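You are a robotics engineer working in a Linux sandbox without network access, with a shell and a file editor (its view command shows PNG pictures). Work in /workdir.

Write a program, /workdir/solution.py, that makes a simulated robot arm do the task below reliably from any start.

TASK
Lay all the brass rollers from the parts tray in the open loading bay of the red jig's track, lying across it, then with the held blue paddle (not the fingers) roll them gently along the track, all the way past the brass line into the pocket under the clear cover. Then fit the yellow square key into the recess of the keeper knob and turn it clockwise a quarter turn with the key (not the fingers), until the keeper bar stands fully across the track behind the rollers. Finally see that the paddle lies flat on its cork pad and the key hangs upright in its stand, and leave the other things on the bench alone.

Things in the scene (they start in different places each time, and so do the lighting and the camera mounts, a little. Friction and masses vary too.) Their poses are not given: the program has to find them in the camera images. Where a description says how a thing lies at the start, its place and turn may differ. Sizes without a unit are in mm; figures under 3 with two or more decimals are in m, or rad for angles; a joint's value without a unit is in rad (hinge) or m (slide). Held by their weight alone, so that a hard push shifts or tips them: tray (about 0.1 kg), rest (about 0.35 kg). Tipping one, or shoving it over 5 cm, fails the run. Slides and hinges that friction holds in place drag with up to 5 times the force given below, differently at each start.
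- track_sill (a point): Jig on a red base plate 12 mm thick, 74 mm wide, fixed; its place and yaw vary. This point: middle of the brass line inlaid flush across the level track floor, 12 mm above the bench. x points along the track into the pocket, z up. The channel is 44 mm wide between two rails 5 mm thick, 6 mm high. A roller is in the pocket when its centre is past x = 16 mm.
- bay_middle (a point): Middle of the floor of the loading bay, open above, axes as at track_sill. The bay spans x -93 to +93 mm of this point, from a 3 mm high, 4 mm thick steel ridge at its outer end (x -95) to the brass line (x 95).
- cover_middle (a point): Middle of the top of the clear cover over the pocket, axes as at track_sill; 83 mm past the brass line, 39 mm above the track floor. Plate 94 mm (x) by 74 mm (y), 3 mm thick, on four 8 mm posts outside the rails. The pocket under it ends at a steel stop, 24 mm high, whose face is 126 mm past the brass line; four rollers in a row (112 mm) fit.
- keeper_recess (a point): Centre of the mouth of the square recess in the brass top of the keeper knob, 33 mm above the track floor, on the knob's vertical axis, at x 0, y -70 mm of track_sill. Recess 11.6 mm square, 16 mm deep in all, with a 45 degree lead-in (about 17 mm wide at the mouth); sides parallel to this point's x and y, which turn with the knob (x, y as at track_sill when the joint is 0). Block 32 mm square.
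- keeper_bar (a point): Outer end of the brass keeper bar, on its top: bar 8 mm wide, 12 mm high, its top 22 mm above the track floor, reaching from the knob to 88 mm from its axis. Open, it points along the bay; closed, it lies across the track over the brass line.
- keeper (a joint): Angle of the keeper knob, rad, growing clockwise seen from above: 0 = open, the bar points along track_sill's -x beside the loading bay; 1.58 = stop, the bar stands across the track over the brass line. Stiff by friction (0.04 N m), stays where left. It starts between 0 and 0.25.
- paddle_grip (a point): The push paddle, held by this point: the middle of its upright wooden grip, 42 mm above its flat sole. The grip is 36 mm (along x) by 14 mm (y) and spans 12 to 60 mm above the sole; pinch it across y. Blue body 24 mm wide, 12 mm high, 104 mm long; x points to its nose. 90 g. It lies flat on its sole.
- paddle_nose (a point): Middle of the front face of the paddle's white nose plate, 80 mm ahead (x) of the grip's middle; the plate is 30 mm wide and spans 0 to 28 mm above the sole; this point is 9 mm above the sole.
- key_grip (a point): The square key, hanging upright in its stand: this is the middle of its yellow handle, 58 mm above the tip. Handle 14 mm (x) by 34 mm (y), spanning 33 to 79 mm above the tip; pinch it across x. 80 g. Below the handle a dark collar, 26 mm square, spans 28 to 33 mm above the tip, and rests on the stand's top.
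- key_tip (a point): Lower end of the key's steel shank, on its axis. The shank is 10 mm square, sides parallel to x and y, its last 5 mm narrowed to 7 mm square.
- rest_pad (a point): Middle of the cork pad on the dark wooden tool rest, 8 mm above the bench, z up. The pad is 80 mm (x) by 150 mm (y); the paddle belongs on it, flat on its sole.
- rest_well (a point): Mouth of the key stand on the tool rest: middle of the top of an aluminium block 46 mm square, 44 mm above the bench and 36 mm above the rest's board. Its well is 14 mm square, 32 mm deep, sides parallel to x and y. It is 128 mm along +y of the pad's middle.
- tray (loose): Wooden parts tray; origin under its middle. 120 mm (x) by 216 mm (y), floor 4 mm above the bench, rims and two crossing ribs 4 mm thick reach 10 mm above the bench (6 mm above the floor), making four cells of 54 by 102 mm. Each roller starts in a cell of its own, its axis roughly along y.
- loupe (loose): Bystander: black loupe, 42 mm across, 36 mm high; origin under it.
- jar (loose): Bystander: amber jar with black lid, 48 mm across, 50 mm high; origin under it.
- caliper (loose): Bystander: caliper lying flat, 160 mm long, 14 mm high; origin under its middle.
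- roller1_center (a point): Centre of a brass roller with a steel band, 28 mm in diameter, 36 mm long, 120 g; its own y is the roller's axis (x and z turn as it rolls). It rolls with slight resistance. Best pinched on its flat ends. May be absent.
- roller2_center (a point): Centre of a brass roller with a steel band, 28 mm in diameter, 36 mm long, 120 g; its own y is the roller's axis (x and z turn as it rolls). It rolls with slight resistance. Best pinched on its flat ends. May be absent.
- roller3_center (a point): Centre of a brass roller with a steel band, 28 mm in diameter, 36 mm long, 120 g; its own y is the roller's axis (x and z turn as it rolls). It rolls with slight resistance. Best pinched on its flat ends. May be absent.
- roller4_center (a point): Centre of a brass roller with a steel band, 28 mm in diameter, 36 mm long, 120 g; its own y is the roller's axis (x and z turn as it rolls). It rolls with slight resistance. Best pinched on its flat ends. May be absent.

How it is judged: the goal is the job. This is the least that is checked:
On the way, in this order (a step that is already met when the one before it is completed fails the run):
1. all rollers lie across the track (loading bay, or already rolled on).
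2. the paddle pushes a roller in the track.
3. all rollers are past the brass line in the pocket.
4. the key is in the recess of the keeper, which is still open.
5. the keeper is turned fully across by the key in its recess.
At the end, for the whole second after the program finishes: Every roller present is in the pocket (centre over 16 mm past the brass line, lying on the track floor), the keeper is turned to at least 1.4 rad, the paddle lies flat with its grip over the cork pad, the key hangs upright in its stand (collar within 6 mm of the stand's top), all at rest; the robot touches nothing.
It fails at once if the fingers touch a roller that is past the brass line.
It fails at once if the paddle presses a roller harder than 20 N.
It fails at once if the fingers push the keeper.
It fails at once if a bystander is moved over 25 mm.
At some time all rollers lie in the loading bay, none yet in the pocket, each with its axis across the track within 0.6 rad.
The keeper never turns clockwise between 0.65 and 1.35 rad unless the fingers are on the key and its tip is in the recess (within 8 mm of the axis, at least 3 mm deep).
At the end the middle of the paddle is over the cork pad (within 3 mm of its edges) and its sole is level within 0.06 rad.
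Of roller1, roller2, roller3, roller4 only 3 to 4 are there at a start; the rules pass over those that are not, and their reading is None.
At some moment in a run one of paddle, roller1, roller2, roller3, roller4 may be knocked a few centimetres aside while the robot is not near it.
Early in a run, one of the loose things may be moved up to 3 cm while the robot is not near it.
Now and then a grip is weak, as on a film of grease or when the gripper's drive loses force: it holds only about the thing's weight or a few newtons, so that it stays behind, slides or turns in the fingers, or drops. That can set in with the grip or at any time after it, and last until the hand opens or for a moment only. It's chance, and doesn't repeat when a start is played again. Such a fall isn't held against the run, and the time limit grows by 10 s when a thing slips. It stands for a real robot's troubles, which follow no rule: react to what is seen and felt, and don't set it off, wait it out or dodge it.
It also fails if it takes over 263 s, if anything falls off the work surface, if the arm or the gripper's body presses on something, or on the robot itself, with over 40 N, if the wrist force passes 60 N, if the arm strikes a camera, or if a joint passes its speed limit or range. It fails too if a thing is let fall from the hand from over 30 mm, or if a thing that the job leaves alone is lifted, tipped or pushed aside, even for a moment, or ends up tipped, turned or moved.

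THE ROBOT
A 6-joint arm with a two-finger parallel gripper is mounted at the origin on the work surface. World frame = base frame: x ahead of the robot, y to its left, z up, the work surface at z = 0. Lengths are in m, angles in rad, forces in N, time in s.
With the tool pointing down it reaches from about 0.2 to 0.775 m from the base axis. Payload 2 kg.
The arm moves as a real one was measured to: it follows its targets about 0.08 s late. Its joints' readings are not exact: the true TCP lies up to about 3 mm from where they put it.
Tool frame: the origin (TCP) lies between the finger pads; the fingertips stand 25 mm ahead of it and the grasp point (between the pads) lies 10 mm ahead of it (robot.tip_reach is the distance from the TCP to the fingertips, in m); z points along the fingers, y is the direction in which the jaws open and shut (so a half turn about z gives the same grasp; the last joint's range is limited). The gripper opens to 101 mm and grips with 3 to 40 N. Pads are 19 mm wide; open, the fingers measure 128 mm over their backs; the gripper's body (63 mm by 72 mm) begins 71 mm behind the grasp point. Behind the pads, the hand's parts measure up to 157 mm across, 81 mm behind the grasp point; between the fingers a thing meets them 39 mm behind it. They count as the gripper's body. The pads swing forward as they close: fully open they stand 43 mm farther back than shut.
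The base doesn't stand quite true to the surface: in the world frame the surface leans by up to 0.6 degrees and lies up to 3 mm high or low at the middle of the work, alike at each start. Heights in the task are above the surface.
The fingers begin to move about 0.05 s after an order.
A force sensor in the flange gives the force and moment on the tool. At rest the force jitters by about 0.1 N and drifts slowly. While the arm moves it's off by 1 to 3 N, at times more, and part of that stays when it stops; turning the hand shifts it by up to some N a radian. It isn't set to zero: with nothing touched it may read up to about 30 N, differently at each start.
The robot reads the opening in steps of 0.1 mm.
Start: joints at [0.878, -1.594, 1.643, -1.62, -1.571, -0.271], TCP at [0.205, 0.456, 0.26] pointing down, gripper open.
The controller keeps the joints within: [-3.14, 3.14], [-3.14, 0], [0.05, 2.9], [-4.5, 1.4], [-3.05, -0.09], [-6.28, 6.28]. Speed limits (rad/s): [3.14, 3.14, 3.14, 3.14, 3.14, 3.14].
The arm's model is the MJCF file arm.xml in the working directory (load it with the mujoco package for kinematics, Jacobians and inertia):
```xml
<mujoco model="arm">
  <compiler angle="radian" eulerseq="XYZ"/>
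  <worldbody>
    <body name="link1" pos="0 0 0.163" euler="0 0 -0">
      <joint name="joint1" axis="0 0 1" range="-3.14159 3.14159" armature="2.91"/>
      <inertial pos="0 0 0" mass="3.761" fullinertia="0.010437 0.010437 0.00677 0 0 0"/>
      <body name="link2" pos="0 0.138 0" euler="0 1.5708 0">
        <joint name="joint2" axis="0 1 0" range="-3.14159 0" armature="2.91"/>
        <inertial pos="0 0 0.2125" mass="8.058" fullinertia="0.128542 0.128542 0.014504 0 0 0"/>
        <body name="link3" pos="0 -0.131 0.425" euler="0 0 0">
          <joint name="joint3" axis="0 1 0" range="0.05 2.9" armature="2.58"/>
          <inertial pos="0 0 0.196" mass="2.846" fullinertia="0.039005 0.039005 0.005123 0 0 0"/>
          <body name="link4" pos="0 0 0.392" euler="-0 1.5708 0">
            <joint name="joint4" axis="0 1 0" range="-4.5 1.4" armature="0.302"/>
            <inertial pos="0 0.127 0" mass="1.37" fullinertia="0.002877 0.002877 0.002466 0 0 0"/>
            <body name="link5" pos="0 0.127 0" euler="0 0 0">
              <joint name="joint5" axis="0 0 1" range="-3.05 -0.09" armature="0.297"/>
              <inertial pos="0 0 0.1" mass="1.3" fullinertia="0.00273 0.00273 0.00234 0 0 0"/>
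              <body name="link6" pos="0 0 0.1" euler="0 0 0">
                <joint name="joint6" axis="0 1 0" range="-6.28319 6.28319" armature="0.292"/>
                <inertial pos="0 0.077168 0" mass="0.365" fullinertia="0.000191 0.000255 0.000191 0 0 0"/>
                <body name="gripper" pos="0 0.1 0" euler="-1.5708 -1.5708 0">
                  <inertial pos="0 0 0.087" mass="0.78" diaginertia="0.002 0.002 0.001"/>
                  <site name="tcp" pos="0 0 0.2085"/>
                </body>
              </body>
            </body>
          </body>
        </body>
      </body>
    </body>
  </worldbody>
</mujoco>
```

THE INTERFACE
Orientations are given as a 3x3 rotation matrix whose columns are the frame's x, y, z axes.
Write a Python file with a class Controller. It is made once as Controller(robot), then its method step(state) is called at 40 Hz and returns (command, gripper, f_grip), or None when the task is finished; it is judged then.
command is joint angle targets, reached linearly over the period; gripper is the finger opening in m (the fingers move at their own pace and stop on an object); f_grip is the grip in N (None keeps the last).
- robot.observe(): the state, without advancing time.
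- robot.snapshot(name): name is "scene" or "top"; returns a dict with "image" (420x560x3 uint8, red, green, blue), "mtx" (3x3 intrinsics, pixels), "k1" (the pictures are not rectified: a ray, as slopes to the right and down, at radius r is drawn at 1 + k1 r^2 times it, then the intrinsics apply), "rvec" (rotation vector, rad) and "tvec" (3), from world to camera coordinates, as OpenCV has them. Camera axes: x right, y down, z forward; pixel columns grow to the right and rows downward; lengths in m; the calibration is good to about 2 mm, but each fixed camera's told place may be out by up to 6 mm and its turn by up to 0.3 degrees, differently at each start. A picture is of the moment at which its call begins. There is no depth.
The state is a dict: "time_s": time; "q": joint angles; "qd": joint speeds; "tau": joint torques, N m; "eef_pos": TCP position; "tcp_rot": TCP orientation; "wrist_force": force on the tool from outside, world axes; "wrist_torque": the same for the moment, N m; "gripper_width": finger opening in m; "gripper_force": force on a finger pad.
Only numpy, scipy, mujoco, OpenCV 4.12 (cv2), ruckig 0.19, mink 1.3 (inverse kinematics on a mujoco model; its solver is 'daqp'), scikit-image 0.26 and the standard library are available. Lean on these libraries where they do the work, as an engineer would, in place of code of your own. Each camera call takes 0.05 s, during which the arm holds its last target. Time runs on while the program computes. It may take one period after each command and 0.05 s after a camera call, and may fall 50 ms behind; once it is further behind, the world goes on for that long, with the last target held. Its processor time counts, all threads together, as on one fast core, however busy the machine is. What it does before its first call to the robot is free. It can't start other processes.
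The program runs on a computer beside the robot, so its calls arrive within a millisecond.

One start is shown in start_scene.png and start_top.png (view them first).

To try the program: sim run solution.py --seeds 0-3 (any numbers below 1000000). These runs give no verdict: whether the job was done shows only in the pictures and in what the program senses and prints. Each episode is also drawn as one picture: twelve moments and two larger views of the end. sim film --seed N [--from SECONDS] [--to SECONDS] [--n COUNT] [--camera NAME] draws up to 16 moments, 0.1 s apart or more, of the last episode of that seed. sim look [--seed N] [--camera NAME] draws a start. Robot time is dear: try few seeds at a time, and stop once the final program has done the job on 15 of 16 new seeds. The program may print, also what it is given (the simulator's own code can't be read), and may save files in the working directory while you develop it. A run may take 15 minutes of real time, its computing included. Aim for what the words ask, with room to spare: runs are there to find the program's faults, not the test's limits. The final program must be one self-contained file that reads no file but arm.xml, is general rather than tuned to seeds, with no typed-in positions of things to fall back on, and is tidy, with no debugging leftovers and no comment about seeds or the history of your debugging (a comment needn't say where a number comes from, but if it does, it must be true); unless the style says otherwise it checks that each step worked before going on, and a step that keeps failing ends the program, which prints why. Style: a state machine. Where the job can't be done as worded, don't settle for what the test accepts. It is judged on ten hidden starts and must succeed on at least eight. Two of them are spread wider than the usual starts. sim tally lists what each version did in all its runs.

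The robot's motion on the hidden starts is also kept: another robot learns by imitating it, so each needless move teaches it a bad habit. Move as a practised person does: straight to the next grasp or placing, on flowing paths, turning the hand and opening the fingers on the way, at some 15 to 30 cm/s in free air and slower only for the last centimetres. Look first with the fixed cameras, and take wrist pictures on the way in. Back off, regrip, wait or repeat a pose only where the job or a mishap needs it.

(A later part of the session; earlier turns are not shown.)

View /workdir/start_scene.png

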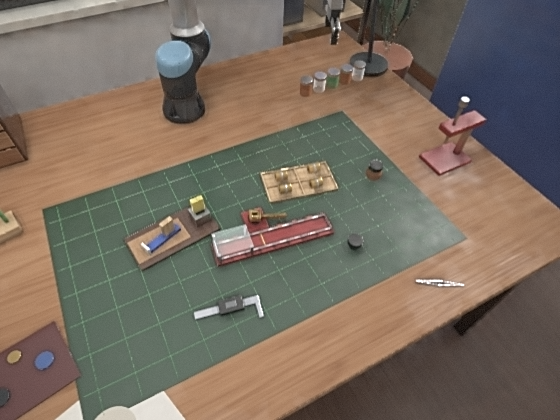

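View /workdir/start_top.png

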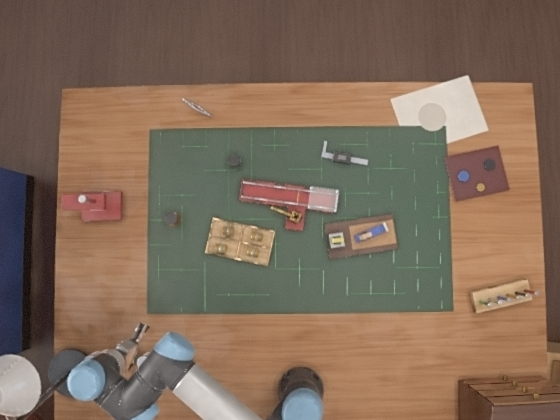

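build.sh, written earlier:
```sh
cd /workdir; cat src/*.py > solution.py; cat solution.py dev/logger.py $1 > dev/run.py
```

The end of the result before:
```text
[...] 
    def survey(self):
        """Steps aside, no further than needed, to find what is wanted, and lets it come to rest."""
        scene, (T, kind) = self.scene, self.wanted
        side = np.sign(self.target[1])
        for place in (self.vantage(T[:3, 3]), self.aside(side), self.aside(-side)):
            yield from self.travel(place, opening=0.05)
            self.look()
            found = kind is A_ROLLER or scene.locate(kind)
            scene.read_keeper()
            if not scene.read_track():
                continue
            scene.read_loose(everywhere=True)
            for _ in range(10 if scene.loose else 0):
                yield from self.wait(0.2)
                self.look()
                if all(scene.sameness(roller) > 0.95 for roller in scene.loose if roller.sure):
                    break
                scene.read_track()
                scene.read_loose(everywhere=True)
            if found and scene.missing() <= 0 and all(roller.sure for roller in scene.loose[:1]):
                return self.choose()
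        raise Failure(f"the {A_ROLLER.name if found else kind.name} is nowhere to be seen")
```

```bash
cd /workdir && cp -r src src_bak && dev/py - <<'E'
from sub import *
sub(B,"import cv2\nimport mujoco","import cv2\nimport mink\nimport mujoco",
"""        self.model = mujoco.MjModel.from_xml_path("arm.xml")
        self.data = mujoco.MjData(self.model)
""","""        model = mujoco.MjModel.from_xml_path("arm.xml")
        self.configuration = mink.Configuration(model)
        self.task = mink.FrameTask("tcp", "site", position_cost=1.0, orientation_cost=1.0)
        self.step_limit = mink.VelocityLimit(model, {model.joint(k).name: 0.4 for k in range(6)})
        self.low, self.high = (model.jnt_range + (0.03, -0.03)).T
""",
"""        self.data.qpos[:] = q + JOINT_OFFSETS
        mujoco.mj_kinematics(self.model, self.data)
        T = np.eye(4)
        T[:3, :3], T[:3, 3] = self.data.site_xmat[0].reshape(3, 3), self.data.site_xpos[0]
        return inverse(BENCH) @ T @ self.TOOL
""","""        self.configuration.update(q + JOINT_OFFSETS)
        return inverse(BENCH) @ self.configuration.get_transform_frame_to_world("tcp", "site").as_matrix() @ self.TOOL
""",
"""        T, body = np.eye(4), self.data.body(name)
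        T[:3, :3], T[:3, 3] = body.xmat.reshape(3, 3), body.xpos
        return inverse(BENCH) @ T
""","""        return inverse(BENCH) @ self.configuration.get_transform_frame_to_world(name, "body").as_matrix()
""",
"""        slope = drawn = (pixel - self.centre) / self.focal
        for _ in range(5):
            slope = drawn / (1 + self.k1 * slope @ slope)
        ray = np.r_[slope, 1] @ self.T[:3, :3]
""","""        slope = cv2.undistortPoints(np.array([[pixel]], float), self.mtx, np.array([self.k1, 0, 0, 0]))
        ray = np.r_[slope.ravel(), 1] @ self.T[:3, :3]
""",
"""        mtx = np.asarray(shot["mtx"])
        self.focal, self.centre, self.k1 = mtx.diagonal()[:2], mtx[:2, 2], shot["k1"]
""","""        self.mtx, self.k1 = np.asarray(shot["mtx"], float), shot["k1"]
        self.focal, self.centre = self.mtx.diagonal()[:2], self.mtx[:2, 2]
""",
"""(((0, 0, -0.015), 1, 0.034), ((0, 0, 0.012), 1, 0.034), ((0, 0, -0.043), 0, 0.01), ((0, 0, -0.043), 1, 0.01)))""",
"""(((0, 0, -0.015), 1, 0.034), ((0, 0, 0.012), 1, 0.034),
                ((0, 0, -0.043), 0, 0.01), ((0, 0, -0.043), 1, 0.01)))""",
"""    return np.array([(x, side * y, z) for half, ys, z in rings for x in (-half, 0, half) for y in ys for side in (1, -1)])""",
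"""    return np.array([(x, s * y, z) for half, ys, z in rings for x in (-half, 0, half) for y in ys for s in (1, -1)])""")
between(B,"        q, J = np.array(q)","# ---------------------------------------------------------------- pictures",'''        self.configuration.update(q + JOINT_OFFSETS)
        self.task.set_target(mink.SE3.from_matrix(BENCH @ goal @ self.TOOL))
        for _ in range(30):
            q = self.configuration.q - JOINT_OFFSETS
            if np.any((q < self.low) | (q > self.high)):
                break
            if np.abs(self.task.compute_error(self.configuration)).max() < 2e-5:
                return q
            change = mink.solve_ik(self.configuration, [self.task], 1.0, "daqp", damping=1e-6, limits=[self.step_limit])
            self.configuration.integrate_inplace(change, 1.0)
        return None


''')
sub(S,"""        p, _ = fit(views, lambda p: [(shape, nudged(T, *p) @ U) for shape, U in parts], (1.5 * MM, 1.5 * MM, 0.012), blurs)
""","""        steps = (1.5 * MM, 1.5 * MM, 0.012)
        p, _ = fit(views, lambda p: [(shape, nudged(T, *p) @ U) for shape, U in parts], steps, blurs)
""",
"""        squares = {name: view.around(T[:3, 3], 0.02) for name, view in self.views.items() if view.shows(T[:3, 3], 0.02)}
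        return LooseRoller(T, {name: (square, self.views[name].image[square][..., 0]) for name, square in squares.items()})
""","""        looks = {}
        for name, view in self.views.items():
            if view.shows(T[:3, 3], 0.02):
                square = view.around(T[:3, 3], 0.02)
                looks[name] = (square, view.image[square][..., 0])
        return LooseRoller(T, looks)
""")
sub(C,"with the hand's yaw as near as may be to this.","with the hand's yaw nearest to this one.",
"and looks at the bench meanwhile. Returns the thing's pose.","and looks at the bench meanwhile.","        self.look()\n        yield\n        return T\n","        self.look()\n        yield\n",
"""        landed = not (yield from self.travel(goal, 0.028, 0.018, 0.04))
        if landed:
""","""        if not (yield from self.travel(goal, 0.028, 0.018, 0.04)):
""",
"""        self.held = None        # the Grasp in use
        self.in_hand = None     # the held thing's pose in the hand
        self.lift_off = 0.0     # how far the hand must rise before it may move sideways
        self.back_off = []      # points to pass before it rises
        self.wanted = None      # the""","""        self.held = None         # the Grasp in use
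        self.in_hand = None      # the held thing's pose in the hand
        self.lift_off = 0.0      # how far the hand must rise before it may move sideways
        self.back_off = []       # points to pass before it rises
        self.wanted = None       # the""",
"""        self.failed_grasps = []
""","""        self.failed_grasps = []  # hand values in tight spots where the fingers met something
""",
"""    proper: bool           # whether the thing can be used as it will be held, or must be set down and taken again
    roomy: bool = False    # whether""","""    proper: bool             # whether the thing can be used as it will be held, or must be set down and taken again
    roomy: bool = False      # whether""",
"""        if not self.held:
            return
        grasp = self.held
""","""        grasp = self.held
        if not grasp:
            return
""",
"""            scene.key = seat @ pose(yaw=np.pi / 2 * round((heading(scene.key) - heading(seat)) / (np.pi / 2)))
""","""            scene.seat_key(seat)
""",
"""        well, recess = scene.key_seats()
        in_recess = scene.key_in(recess)
        if in_recess or scene.key_home():
            seat = recess if in_recess else well
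            scene.seat_key(seat)
""","""        well, recess = scene.key_seats()
        in_recess = scene.key_in(recess)
        if in_recess or scene.key_home():
            scene.seat_key(recess if in_recess else well)
""",
"""        well = scene.rest @ WELL
        scene.key = well @ pose(yaw=np.pi / 2 * round((heading(scene.key) - heading(well)) / (np.pi / 2)))
""","""        scene.seat_key(scene.rest @ WELL)
""")
sub(S,"    def key_home(self):",'''    def seat_key(self, seat):
        """Takes the key to sit squarely in this seat."""
        self.key = max(turns(seat, 4), key=lambda T: T[:3, 0] @ self.key[:3, 0])

    def key_home(self):''')
E
sh dev/build.sh; awk 'length>120{print FILENAME": "FNR": "length}' src/*; dev/py - <<'E'
from util2 import *
old={};exec(open('src_bak/1_base.py').read(),old);OA=old['Arm']()
R=read(1799224930481262484);q=R['tick'][0][0]['q'];e=0;t0=time.process_time();Q=[]
for st,h,o,c in R['tick'][:-1]: q=ARM.solve(q,hand_pose(h));Q.append(q)
print('ms/tick',(time.process_time()-t0)/len(Q)*1e3)
q=R['tick'][0][0]['q']
for (st,h,o,c),a in zip(R['tick'],Q): q=OA.solve(q,hand_pose(h));e=max(e,abs(q-a).max())
print('max diff',e,abs(OA.cap(q)-ARM.cap(q)).max())
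C=Controller(None);rng=np.random.default_rng(0);n=bad=none=0;tm=0
for k in range(600):
    i=rng.integers(len(Q));C.q=Q[i];C.target=R['tick'][i][1];h=np.r_[rng.uniform(.25,.8),rng.uniform(-.45,.45),rng.uniform(.02,.2),rng.uniform(-4,4),rng.choice([0,0,.8,-.8])]
    C.arm=ARM;t0=time.process_time();a=C.joints_for(h);tm=max(tm,time.process_time()-t0);C.arm=OA;b=C.joints_for(h)
    none+=b is None
    if (a is None)!=(b is None) or (a is not None and abs(a-b).max()>1e-3): bad+=1;print(h,a,b)
print(bad,none,tm)
S=scene_at(R,1);c=S.cameras['scene'];p=np.array([.3,.4,.05]);print(c.point_at(c.project(p),.05)-p)
R=read(1799225587129439315);S=scene_at(R,16,False);a=S.rest.copy();print(((inverse(a)@S.fit_fixture('rest',S.showing(S.rest@WELL,[(0,0,-.02)],.03) or [S.views['scene']],FROM_FAR)@WELL)[:3,3]-WELL[:3,3])*1e3)
S=scene_at(R,14,False);print(R['look'][14]['cur'],((inverse(a)@S.fit_fixture('rest',[S.views['top'],S.views['scene']],FROM_FAR)@WELL)[:3,3]-WELL[:3,3])*1e3)
d=[]
for f in logs()[-40:]:
    R=read(f);d.append(apart(R['look'][min(4,len(R['look'])-1)]['bel']['rest'],R['look'][-1]['bel']['rest'])*1e3)
print(np.array(d).round(1))
E
```

```text
ms/tick 0.10608015992384577
max diff 0.00013589313599149389 3.3306690738754696e-16
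0 61 0.0009499500000000882
[-0.  0.  0.]
[ 1.29 -0.35  0.  ]
turn_key [ 0.55 -0.53  0.  ]
[0.2 0.2 0.2 0.5 0.6 0.2 0.  1.2 0.  1.2 0.8 1.  1.1 0.8 1.7 1.  1.2 0.5 1.1 0.2 0.6 0.6 0.5 0.4 0.3 1.  1.1 0.3 1.  0.4 0.6 0.5 0.4 0.3 0.1 1.3 0.3 1.1 0.5 0.9]
```

```bash
cd /workdir && md5sum solution.py && sim run solution.py --seeds 200-207
```

```text
2ad7e60a821001f623d45023b4a1aaa5  solution.py
seed 200: ran (52.68 s, 1.72 s of it while the program computed)
  peaks (forces smoothed over 0.04 s; joint_speed as a share of its limit): {'wrist_N': 25.25, 'joint_speed': 0.49}
  printed:
    [   5.5 s] lay_roller: the grip on the roller gave way
    [  37.3 s] the paddle has moved in the fingers
    [  51.2 s] done: 4 rollers are in the pocket, the keeper is closed and the tools are back
seed 201: ran (48.85 s, 1.75 s of it while the program computed)
  peaks (forces smoothed over 0.04 s; joint_speed as a share of its limit): {'wrist_N': 4.03, 'joint_speed': 0.59}
  printed:
    [  47.4 s] done: 4 rollers are in the pocket, the keeper is closed and the tools are back
seed 202: ran (51.98 s, 2.12 s of it while the program computed)
  peaks (forces smoothed over 0.04 s; joint_speed as a share of its limit): {'wrist_N': 4.25, 'joint_speed': 0.49}
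  printed:
    [  50.5 s] done: 3 rollers are in the pocket, the keeper is closed and the tools are back
seed 203: ran (46.98 s, 1.76 s of it while the program computed)
  peaks (forces smoothed over 0.04 s; joint_speed as a share of its limit): {'wrist_N': 5.77, 'joint_speed': 0.49}
  printed:
    [  34.3 s] insert_key: the grip on the key gave way
    [  45.5 s] done: 3 rollers are in the pocket, the keeper is closed and the tools are back
seed 204: ran (72.87 s, 3.54 s of it while the program computed)
  peaks (forces smoothed over 0.04 s; joint_speed as a share of its limit): {'wrist_N': 9.46, 'joint_speed': 0.55}
  printed:
    [  26.2 s] pick_paddle: the fingers closed to 0 mm, not on the paddle
    [  43.1 s] the paddle has moved in the fingers
    [  71.4 s] done: 4 rollers are in the pocket, the keeper is closed and the tools are back
seed 205: ran (56.48 s, 2.42 s of it while the program computed)
  peaks (forces smoothed over 0.04 s; joint_speed as a share of its limit): {'wrist_N': 16.44, 'joint_speed': 0.48}
  printed:
    [  26.8 s] the paddle has moved in the fingers
    [  55.1 s] done: 3 rollers are in the pocket, the keeper is closed and the tools are back
seed 206: ran (51.06 s, 1.91 s of it while the program computed)
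  peaks (forces smoothed over 0.04 s; joint_speed as a share of its limit): {'wrist_N': 15.82, 'joint_speed': 0.49}
  printed:
    [  23.6 s] the paddle has moved in the fingers
    [  49.6 s] done: 3 rollers are in the pocket, the keeper is closed and the tools are back
seed 207: ran (52.13 s, 1.75 s of it while the program computed)
  peaks (forces smoothed over 0.04 s; joint_speed as a share of its limit): {'wrist_N': 3.86, 'joint_speed': 0.48}
  printed:
    [  50.7 s] done: 4 rollers are in the pocket, the keeper is closed and the tools are back
seed 200 drawn, picture: /workdir/pics/film_117_200.png
seed 201 drawn, picture: /workdir/pics/film_117_201.png
seed 202 drawn, picture: /workdir/pics/film_117_202.png
seed 203 drawn, picture: /workdir/pics/film_117_203.png
seed 204 drawn, picture: /workdir/pics/film_117_204.png
seed 205 drawn, picture: /workdir/pics/film_117_205.png
seed 206 drawn, picture: /workdir/pics/film_117_206.png
seed 207 drawn, picture: /workdir/pics/film_117_207.png
8 run
```

View /workdir/pics/film_117_204.png

```bash
cd /workdir && sim film --seed 204 --from 22 --to 44 --n 16 --camera top; sim film --seed 202 --from 26 --to 50 --n 16 --camera top
```

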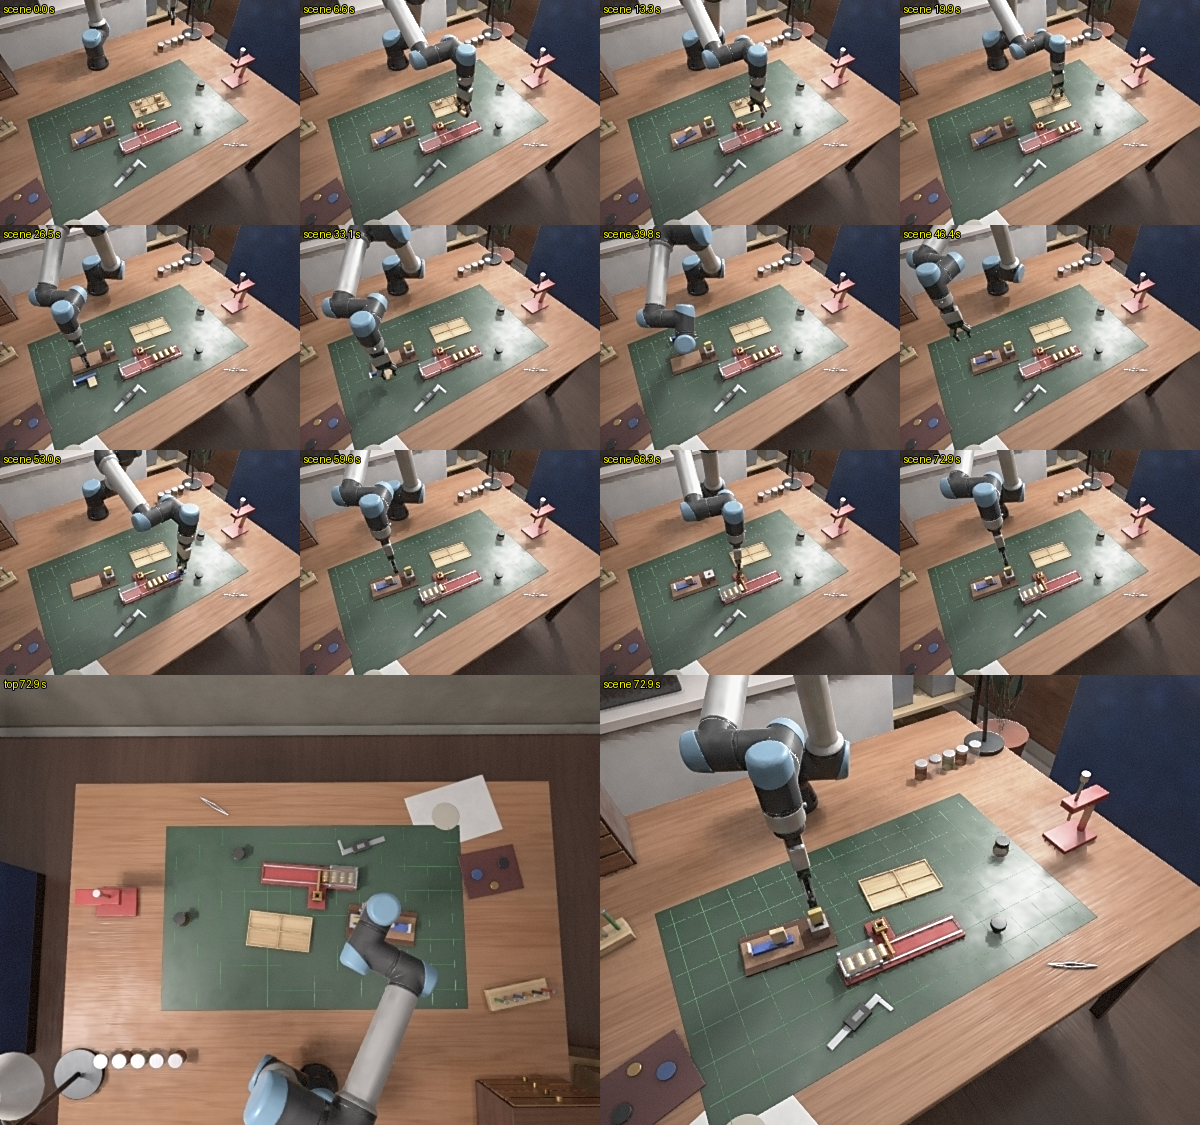

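```text
picture: /workdir/pics/part_5_204.png
picture: /workdir/pics/part_6_202.png
```

```bash
cd /workdir && cat > dev/ends.py <<'E'
import sys,glob,cv2,numpy as np
ims=[]
for s in range(int(sys.argv[1]),int(sys.argv[2])+1):
    f=max(glob.glob('pics/film_*_%d.png'%s),key=lambda f:int(f.split('_')[1]));im=cv2.imread(f)
    a=cv2.resize(im[835:1045,690:1040],None,fx=1.7,fy=1.7,interpolation=cv2.INTER_CUBIC);cv2.putText(a,str(s),(4,18),0,.6,(0,255,255),2);ims.append(a)
while len(ims)%4: ims.append(ims[0]*0)
cv2.imwrite('/tmp/a.png',np.vstack([np.hstack(ims[i:i+4]) for i in range(0,len(ims),4)]))
E
dev/py dev/ends.py 200 207
```

View /tmp/a.png

View /workdir/pics/part_6_202.png

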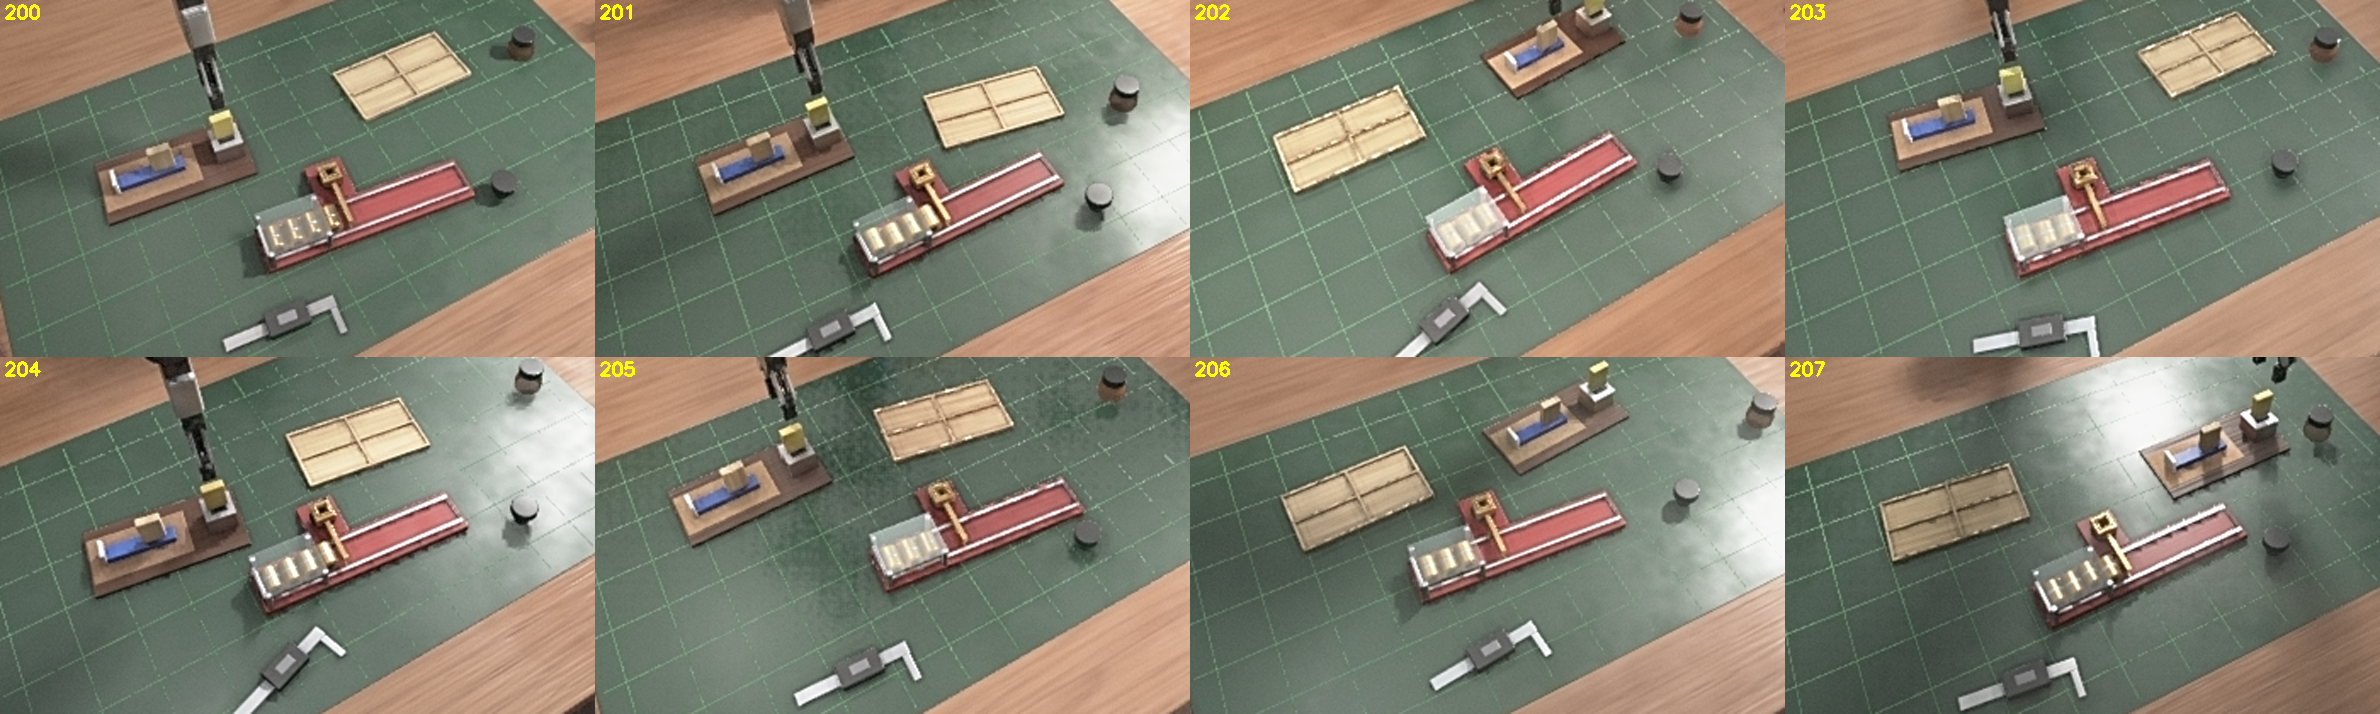

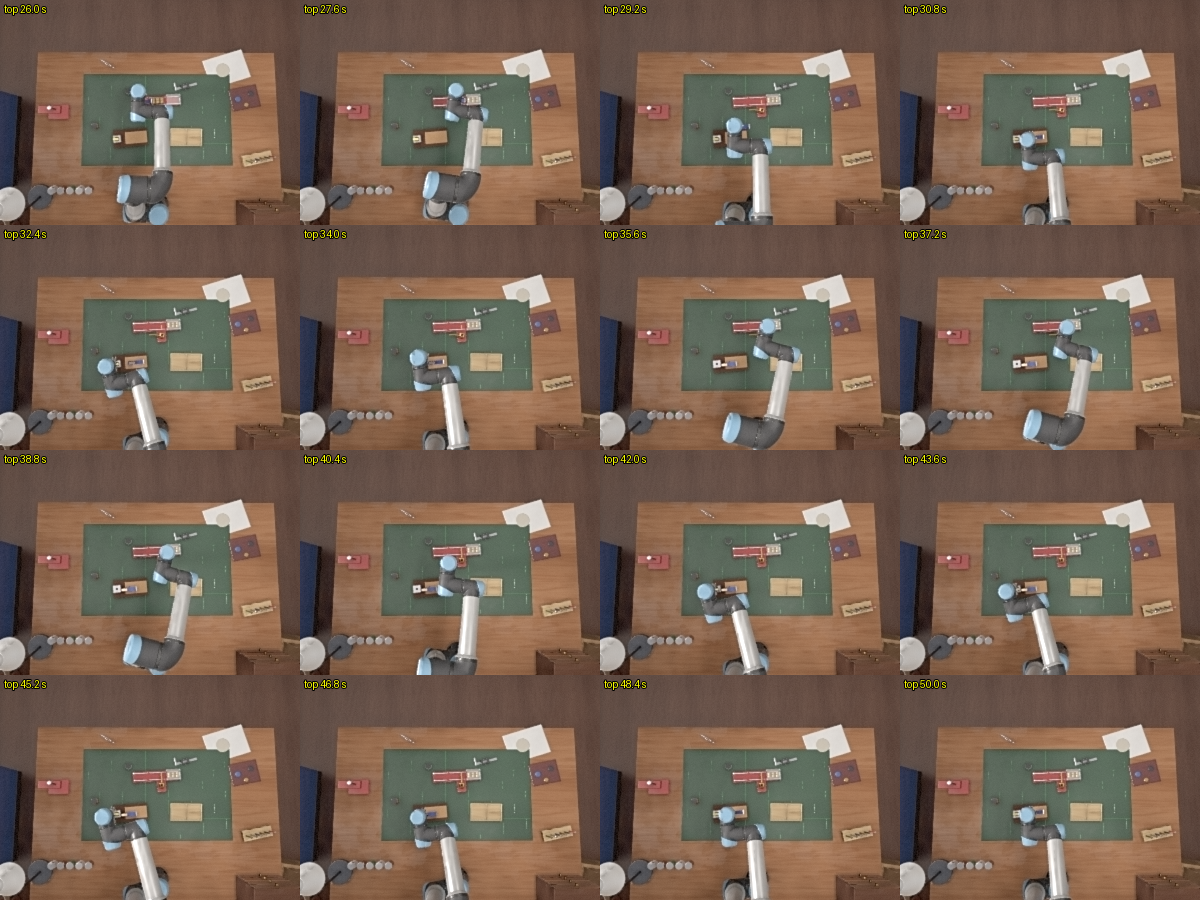

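```bash
cd /workdir && sim run solution.py --seeds 208-215 | grep -v drawn; dev/py dev/ends.py 208 215; sim film --seed 202 --from 36 --to 46 --n 4 --camera scene
```

View /tmp/a.png

```text
seed 208: ran (73.34 s, 2.34 s of it while the program computed)
  peaks (forces smoothed over 0.04 s; joint_speed as a share of its limit): {'wrist_N': 11.9, 'joint_speed': 0.66}
  printed:
    [  56.5 s] set_aside: the grip on the paddle gave way
    [  68.3 s] the paddle has moved in the fingers
    [  71.7 s] done: 4 rollers are in the pocket, the keeper is closed and the tools are back
seed 209: ran (51.35 s, 1.88 s of it while the program computed)
  peaks (forces smoothed over 0.04 s; joint_speed as a share of its limit): {'wrist_N': 3.71, 'joint_speed': 0.49}
  printed:
    [  49.9 s] done: 4 rollers are in the pocket, the keeper is closed and the tools are back
seed 210: ran (67.41 s, 1.58 s of it while the program computed)
  peaks (forces smoothed over 0.04 s; joint_speed as a share of its limit): {'wrist_N': 13.59, 'joint_speed': 0.51}
  printed:
    [  35.3 s] the paddle has moved in the fingers
    [  40.5 s] a roller has come back out of the pocket
    [  51.6 s] the paddle has moved in the fingers
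    [  66.0 s] done: 4 rollers are in the pocket, the keeper is closed and the tools are back
seed 211: ran (53.3 s, 1.55 s of it while the program computed)
  peaks (forces smoothed over 0.04 s; joint_speed as a share of its limit): {'wrist_N': 5.55, 'joint_speed': 0.56}
  printed:
    [  29.1 s] a roller is not in the pocket
    [  51.9 s] done: 3 rollers are in the pocket, the keeper is closed and the tools are back
seed 212: ran (50.19 s, 1.97 s of it while the program computed)
  peaks (forces smoothed over 0.04 s; joint_speed as a share of its limit): {'wrist_N': 14.33, 'joint_speed': 0.57}
  printed:
    [  23.9 s] the roller touched down 4 mm early
    [  48.7 s] done: 4 rollers are in the pocket, the keeper is closed and the tools are back
seed 213: ran (52.5 s, 1.72 s of it while the program computed)
  peaks (forces smoothed over 0.04 s; joint_speed as a share of its limit): {'wrist_N': 13.29, 'joint_speed': 0.55}
  printed:
    [  22.9 s] the paddle has moved in the fingers
    [  37.0 s] the paddle has moved in the fingers
    [  51.0 s] done: 3 rollers are in the pocket, the keeper is closed and the tools are back
seed 214: ran (45.88 s, 1.68 s of it while the program computed)
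  peaks (forces smoothed over 0.04 s; joint_speed as a share of its limit): {'wrist_N': 7.93, 'joint_speed': 0.52}
  printed:
    [  44.5 s] done: 3 rollers are in the pocket, the keeper is closed and the tools are back
seed 215: ran (43.89 s, 1.72 s of it while the program computed)
  peaks (forces smoothed over 0.04 s; joint_speed as a share of its limit): {'wrist_N': 16.39, 'joint_speed': 0.55}
  printed:
    [  12.1 s] the roller touched down 3 mm early
    [  42.5 s] done: 3 rollers are in the pocket, the keeper is closed and the tools are back
8 run
picture: /workdir/pics/part_7_202.png
```

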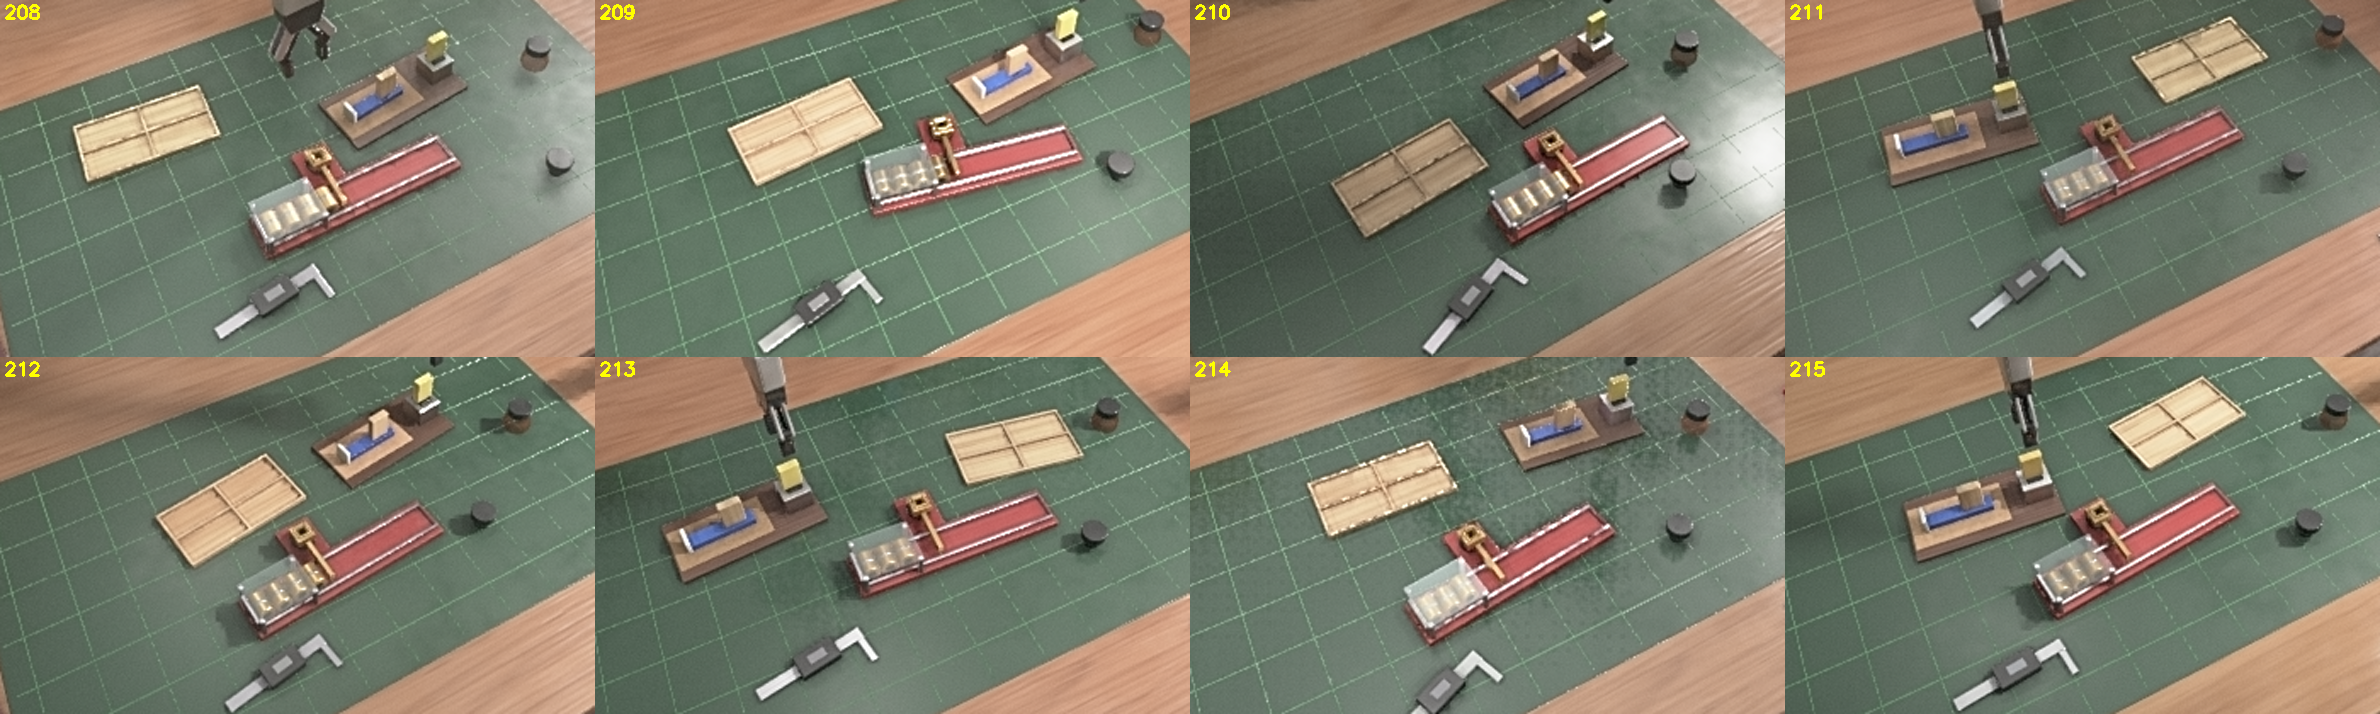

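```bash
cd /workdir && sim film --seed 208 --from 36 --to 66 --n 8 --camera scene; sim film --seed 210 --from 34 --to 41 --n 4 --camera scene; dev/py - <<'E'
from util2 import *
import util
ims=[cv2.imread(max(glob.glob('pics/part_*_%d.png'%s),key=lambda f:int(f.split('_')[1]))) for s in (202,208,210)]
w=max(i.shape[1] for i in ims);cv2.imwrite('/tmp/a.png',cv2.resize(np.vstack([cv2.copyMakeBorder(i,0,4,0,w-i.shape[1],0) for i in ims]),None,fx=1.6,fy=1.6,interpolation=cv2.INTER_CUBIC))
out=[];orig=util.fit
def spy(*a,**k):
    r=orig(*a,**k);spy.p=r[0];return r
for f in logs()[4:]:
    R=read(f)
    for i,L in enumerate(R['look']):
        if L['held']=='paddle' and L['cur'] in('push','return_paddle') and abs(L['grasp'][0,2])<.01 and abs(L['grasp'][1,1])>.9:
            S=scene_at(R,i,False);util.fit=spy;seen=S.in_hand(THE_PADDLE,L['grasp']);util.fit=orig
            fs=[t[0]['gripper_force'] for t in R['tick'] if t[0]['time_s']<=L['t']+.2];k=len(fs)-1
            ops=[t[2] for t in R['tick']][:len(fs)]
            while ops[k]==0:k-=1
            g=np.array(fs[k+12:]);dip=len(g) and g.min()<24
            out.append((seen is not L['grasp'],bool(dip),*(spy.p*[1e3,1e3,1])))
o=np.array(out);q=o[(o[:,0]==0)];print(len(o),'unflagged',len(q),'mean',q[:,2:].mean(0),'sd',q[:,2:].std(0),'max',abs(q[:,2:]).max(0));np.set_printoptions(precision=3);print(np.sort(q[:,4]));print(o[o[:,0]==1])
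E
```

View /tmp/a.png

```text
picture: /workdir/pics/part_8_208.png
picture: /workdir/pics/part_9_210.png
84 unflagged 72 mean [ 0.19  1.7  -0.  ] sd [1.14 1.34 0.02] max [3.45 5.11 0.06]
[-0.056 -0.049 -0.036 -0.036 -0.032 -0.028 -0.027 -0.026 -0.025 -0.024 -0.023 -0.022 -0.022 -0.02  -0.019 -0.018 -0.018 -0.018 -0.016 -0.016 -0.013 -0.012 -0.012 -0.011
 -0.011 -0.01  -0.01  -0.009 -0.009 -0.008 -0.007 -0.005 -0.004 -0.003 -0.003 -0.002 -0.002 -0.001 -0.     0.     0.002  0.002  0.002  0.003  0.003  0.004  0.004  0.004
  0.004  0.005  0.005  0.005  0.006  0.007  0.008  0.011  0.014  0.015  0.016  0.016  0.018  0.021  0.022  0.023  0.023  0.028  0.028  0.028  0.031  0.034  0.034  0.045]
[[  1.      1.     -0.811   1.295   0.109]
 [  1.      1.      0.466   1.486   0.06 ]
 [  1.      1.     -8.613  16.695  -0.244]
 [  1.      1.     -2.682  -4.737   0.164]
 [  1.      0.     24.482 -18.782   0.106]
 [  1.      1.      0.39   -0.856   0.094]
 [  1.      1.      7.917 -12.698   0.123]
 [  1.      1.     -2.581  -4.603  -0.024]
 [  1.      1.      2.837  -1.689  -0.069]
 [  1.      0.     -0.918   0.581   0.17 ]
 [  1.      1.     -0.027  -1.984   0.135]
 [  1.      1.      2.654  -0.351  -0.12 ]]
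```

```text
read_image /tmp/a.png failed: ret.returncode=1, ret.stderr=b'convert: the picture is 1920x4339 pixels; each side may be at most 4096\n'
```

```bash
cd /workdir && dev/py -c "
import cv2;cv2.imwrite('/tmp/a.png',cv2.resize(cv2.imread('/tmp/a.png'),None,fx=.625,fy=.625,interpolation=cv2.INTER_AREA))"; sim tally | tail -25; md5sum solution.py; grep -n -i -E "seed|debug|todo|open\(" solution.py
```

View /tmp/a.png

```text
versions 1-4: 28 runs
version 5, dev/run.py: 4 runs, on seeds 4-7; peak wrist force 84 N, highest fall 1 mm, largest shift of a thing to be left alone 0 mm
version 6, dev/run.py: 4 runs, on seeds 0-3; peak wrist force 26 N, highest fall 14 mm, largest shift of a thing to be left alone 0 mm
version 7, dev/run.py: 4 runs, on seeds 0-3; peak wrist force 19 N, highest fall 1 mm, largest shift of a thing to be left alone 0 mm
version 8, dev/run.py: 6 runs, on seeds 4-9; peak wrist force 20 N, highest fall 0 mm, largest shift of a thing to be left alone 0 mm
version 9, dev/run.py: 4 runs, on seeds 6,9-11; peak wrist force 62 N, highest fall 87 mm, largest shift of a thing to be left alone 14 mm
version 10, dev/run.py: 4 runs, on seeds 9-12; peak wrist force 69 N, highest fall 72 mm, largest shift of a thing to be left alone 14 mm
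version 11, dev/run.py: 4 runs, on seeds 9-10,13-14; peak wrist force 24 N, highest fall 65 mm, largest shift of a thing to be left alone 14 mm
version 12, dev/run.py: 3 runs, on seeds 15-17; peak wrist force 7 N, highest fall 1 mm, largest shift of a thing to be left alone 0 mm
version 13, dev/run.py: 8 runs, on seeds 18-25; peak wrist force 22 N, highest fall 0 mm, largest shift of a thing to be left alone 5 mm
version 14, dev/run.py: 8 runs, on seeds 23,26-32; peak wrist force 19 N, highest fall 1 mm, largest shift of a thing to be left alone 0 mm
version 15, dev/cap2.py: 32 runs, on seeds 100-131; peak wrist force 0 N, highest fall 0 mm, largest shift of a thing to be left alone 0 mm
version 16, solution.py as it stands: 16 runs, on seeds 200-215; peak wrist force 25 N, highest fall 1 mm, largest shift of a thing to be left alone 0 mm
2ad7e60a821001f623d45023b4a1aaa5  solution.py
```

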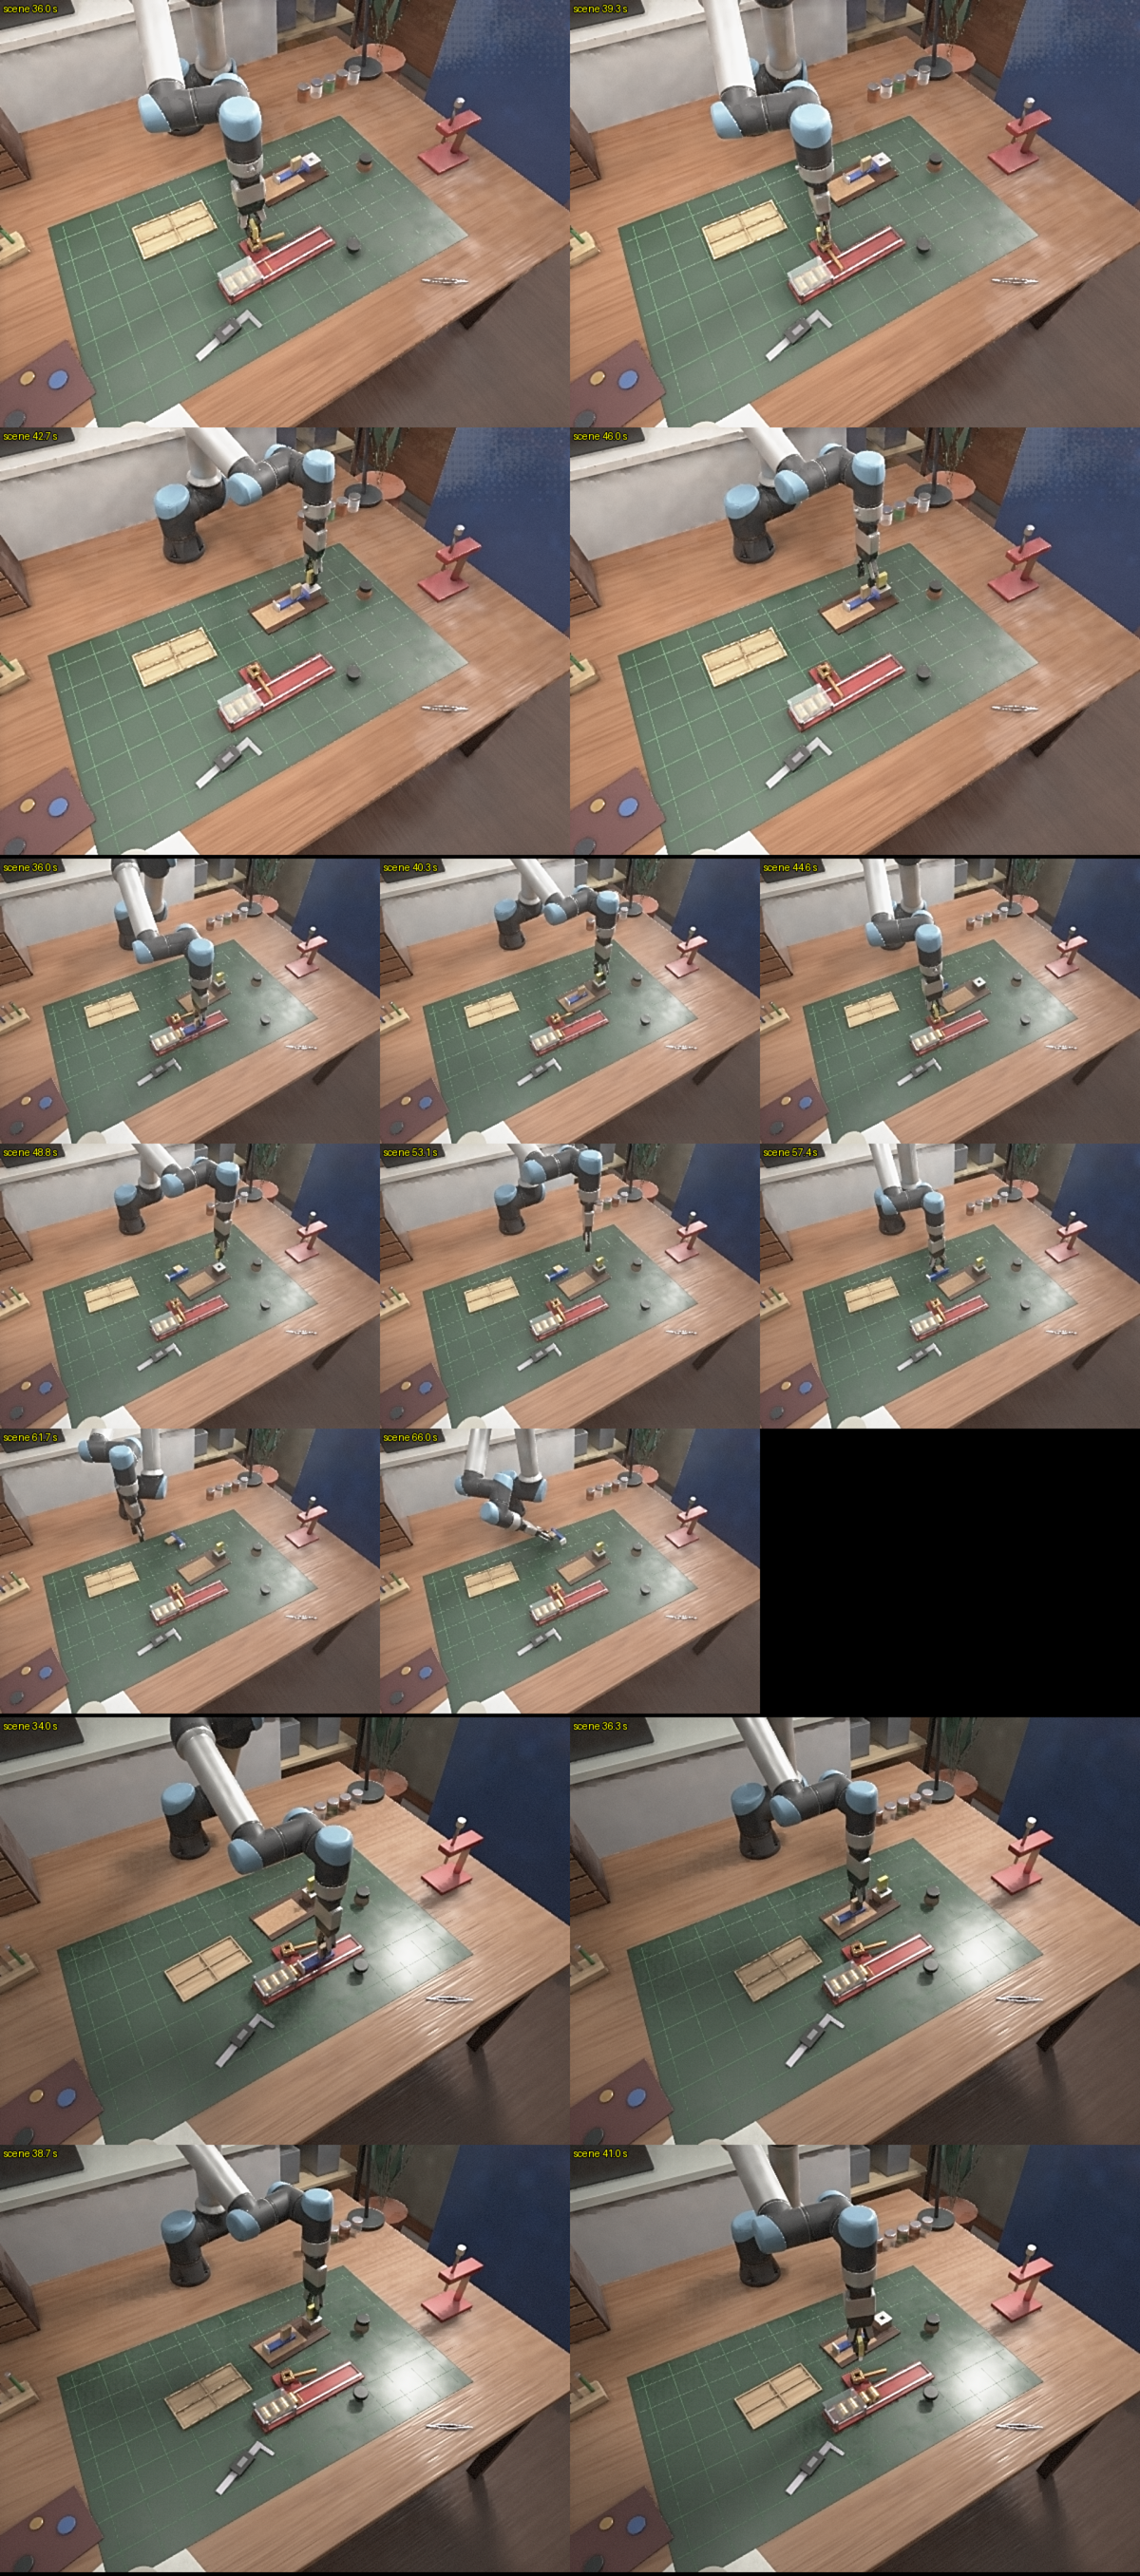

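```bash
cd /workdir && rm -rf src_bak data/log_* data/first_* && md5sum solution.py && wc -l solution.py && grep -n "^import\|^from\|arm.xml" solution.py
```

```text
2ad7e60a821001f623d45023b4a1aaa5  solution.py
1870 solution.py
9:from collections import Counter
10:from dataclasses import dataclass
12:import cv2
13:import mink
14:import mujoco
15:import numpy as np
16:from scipy.optimize import least_squares
249:        model = mujoco.MjModel.from_xml_path("arm.xml")
```

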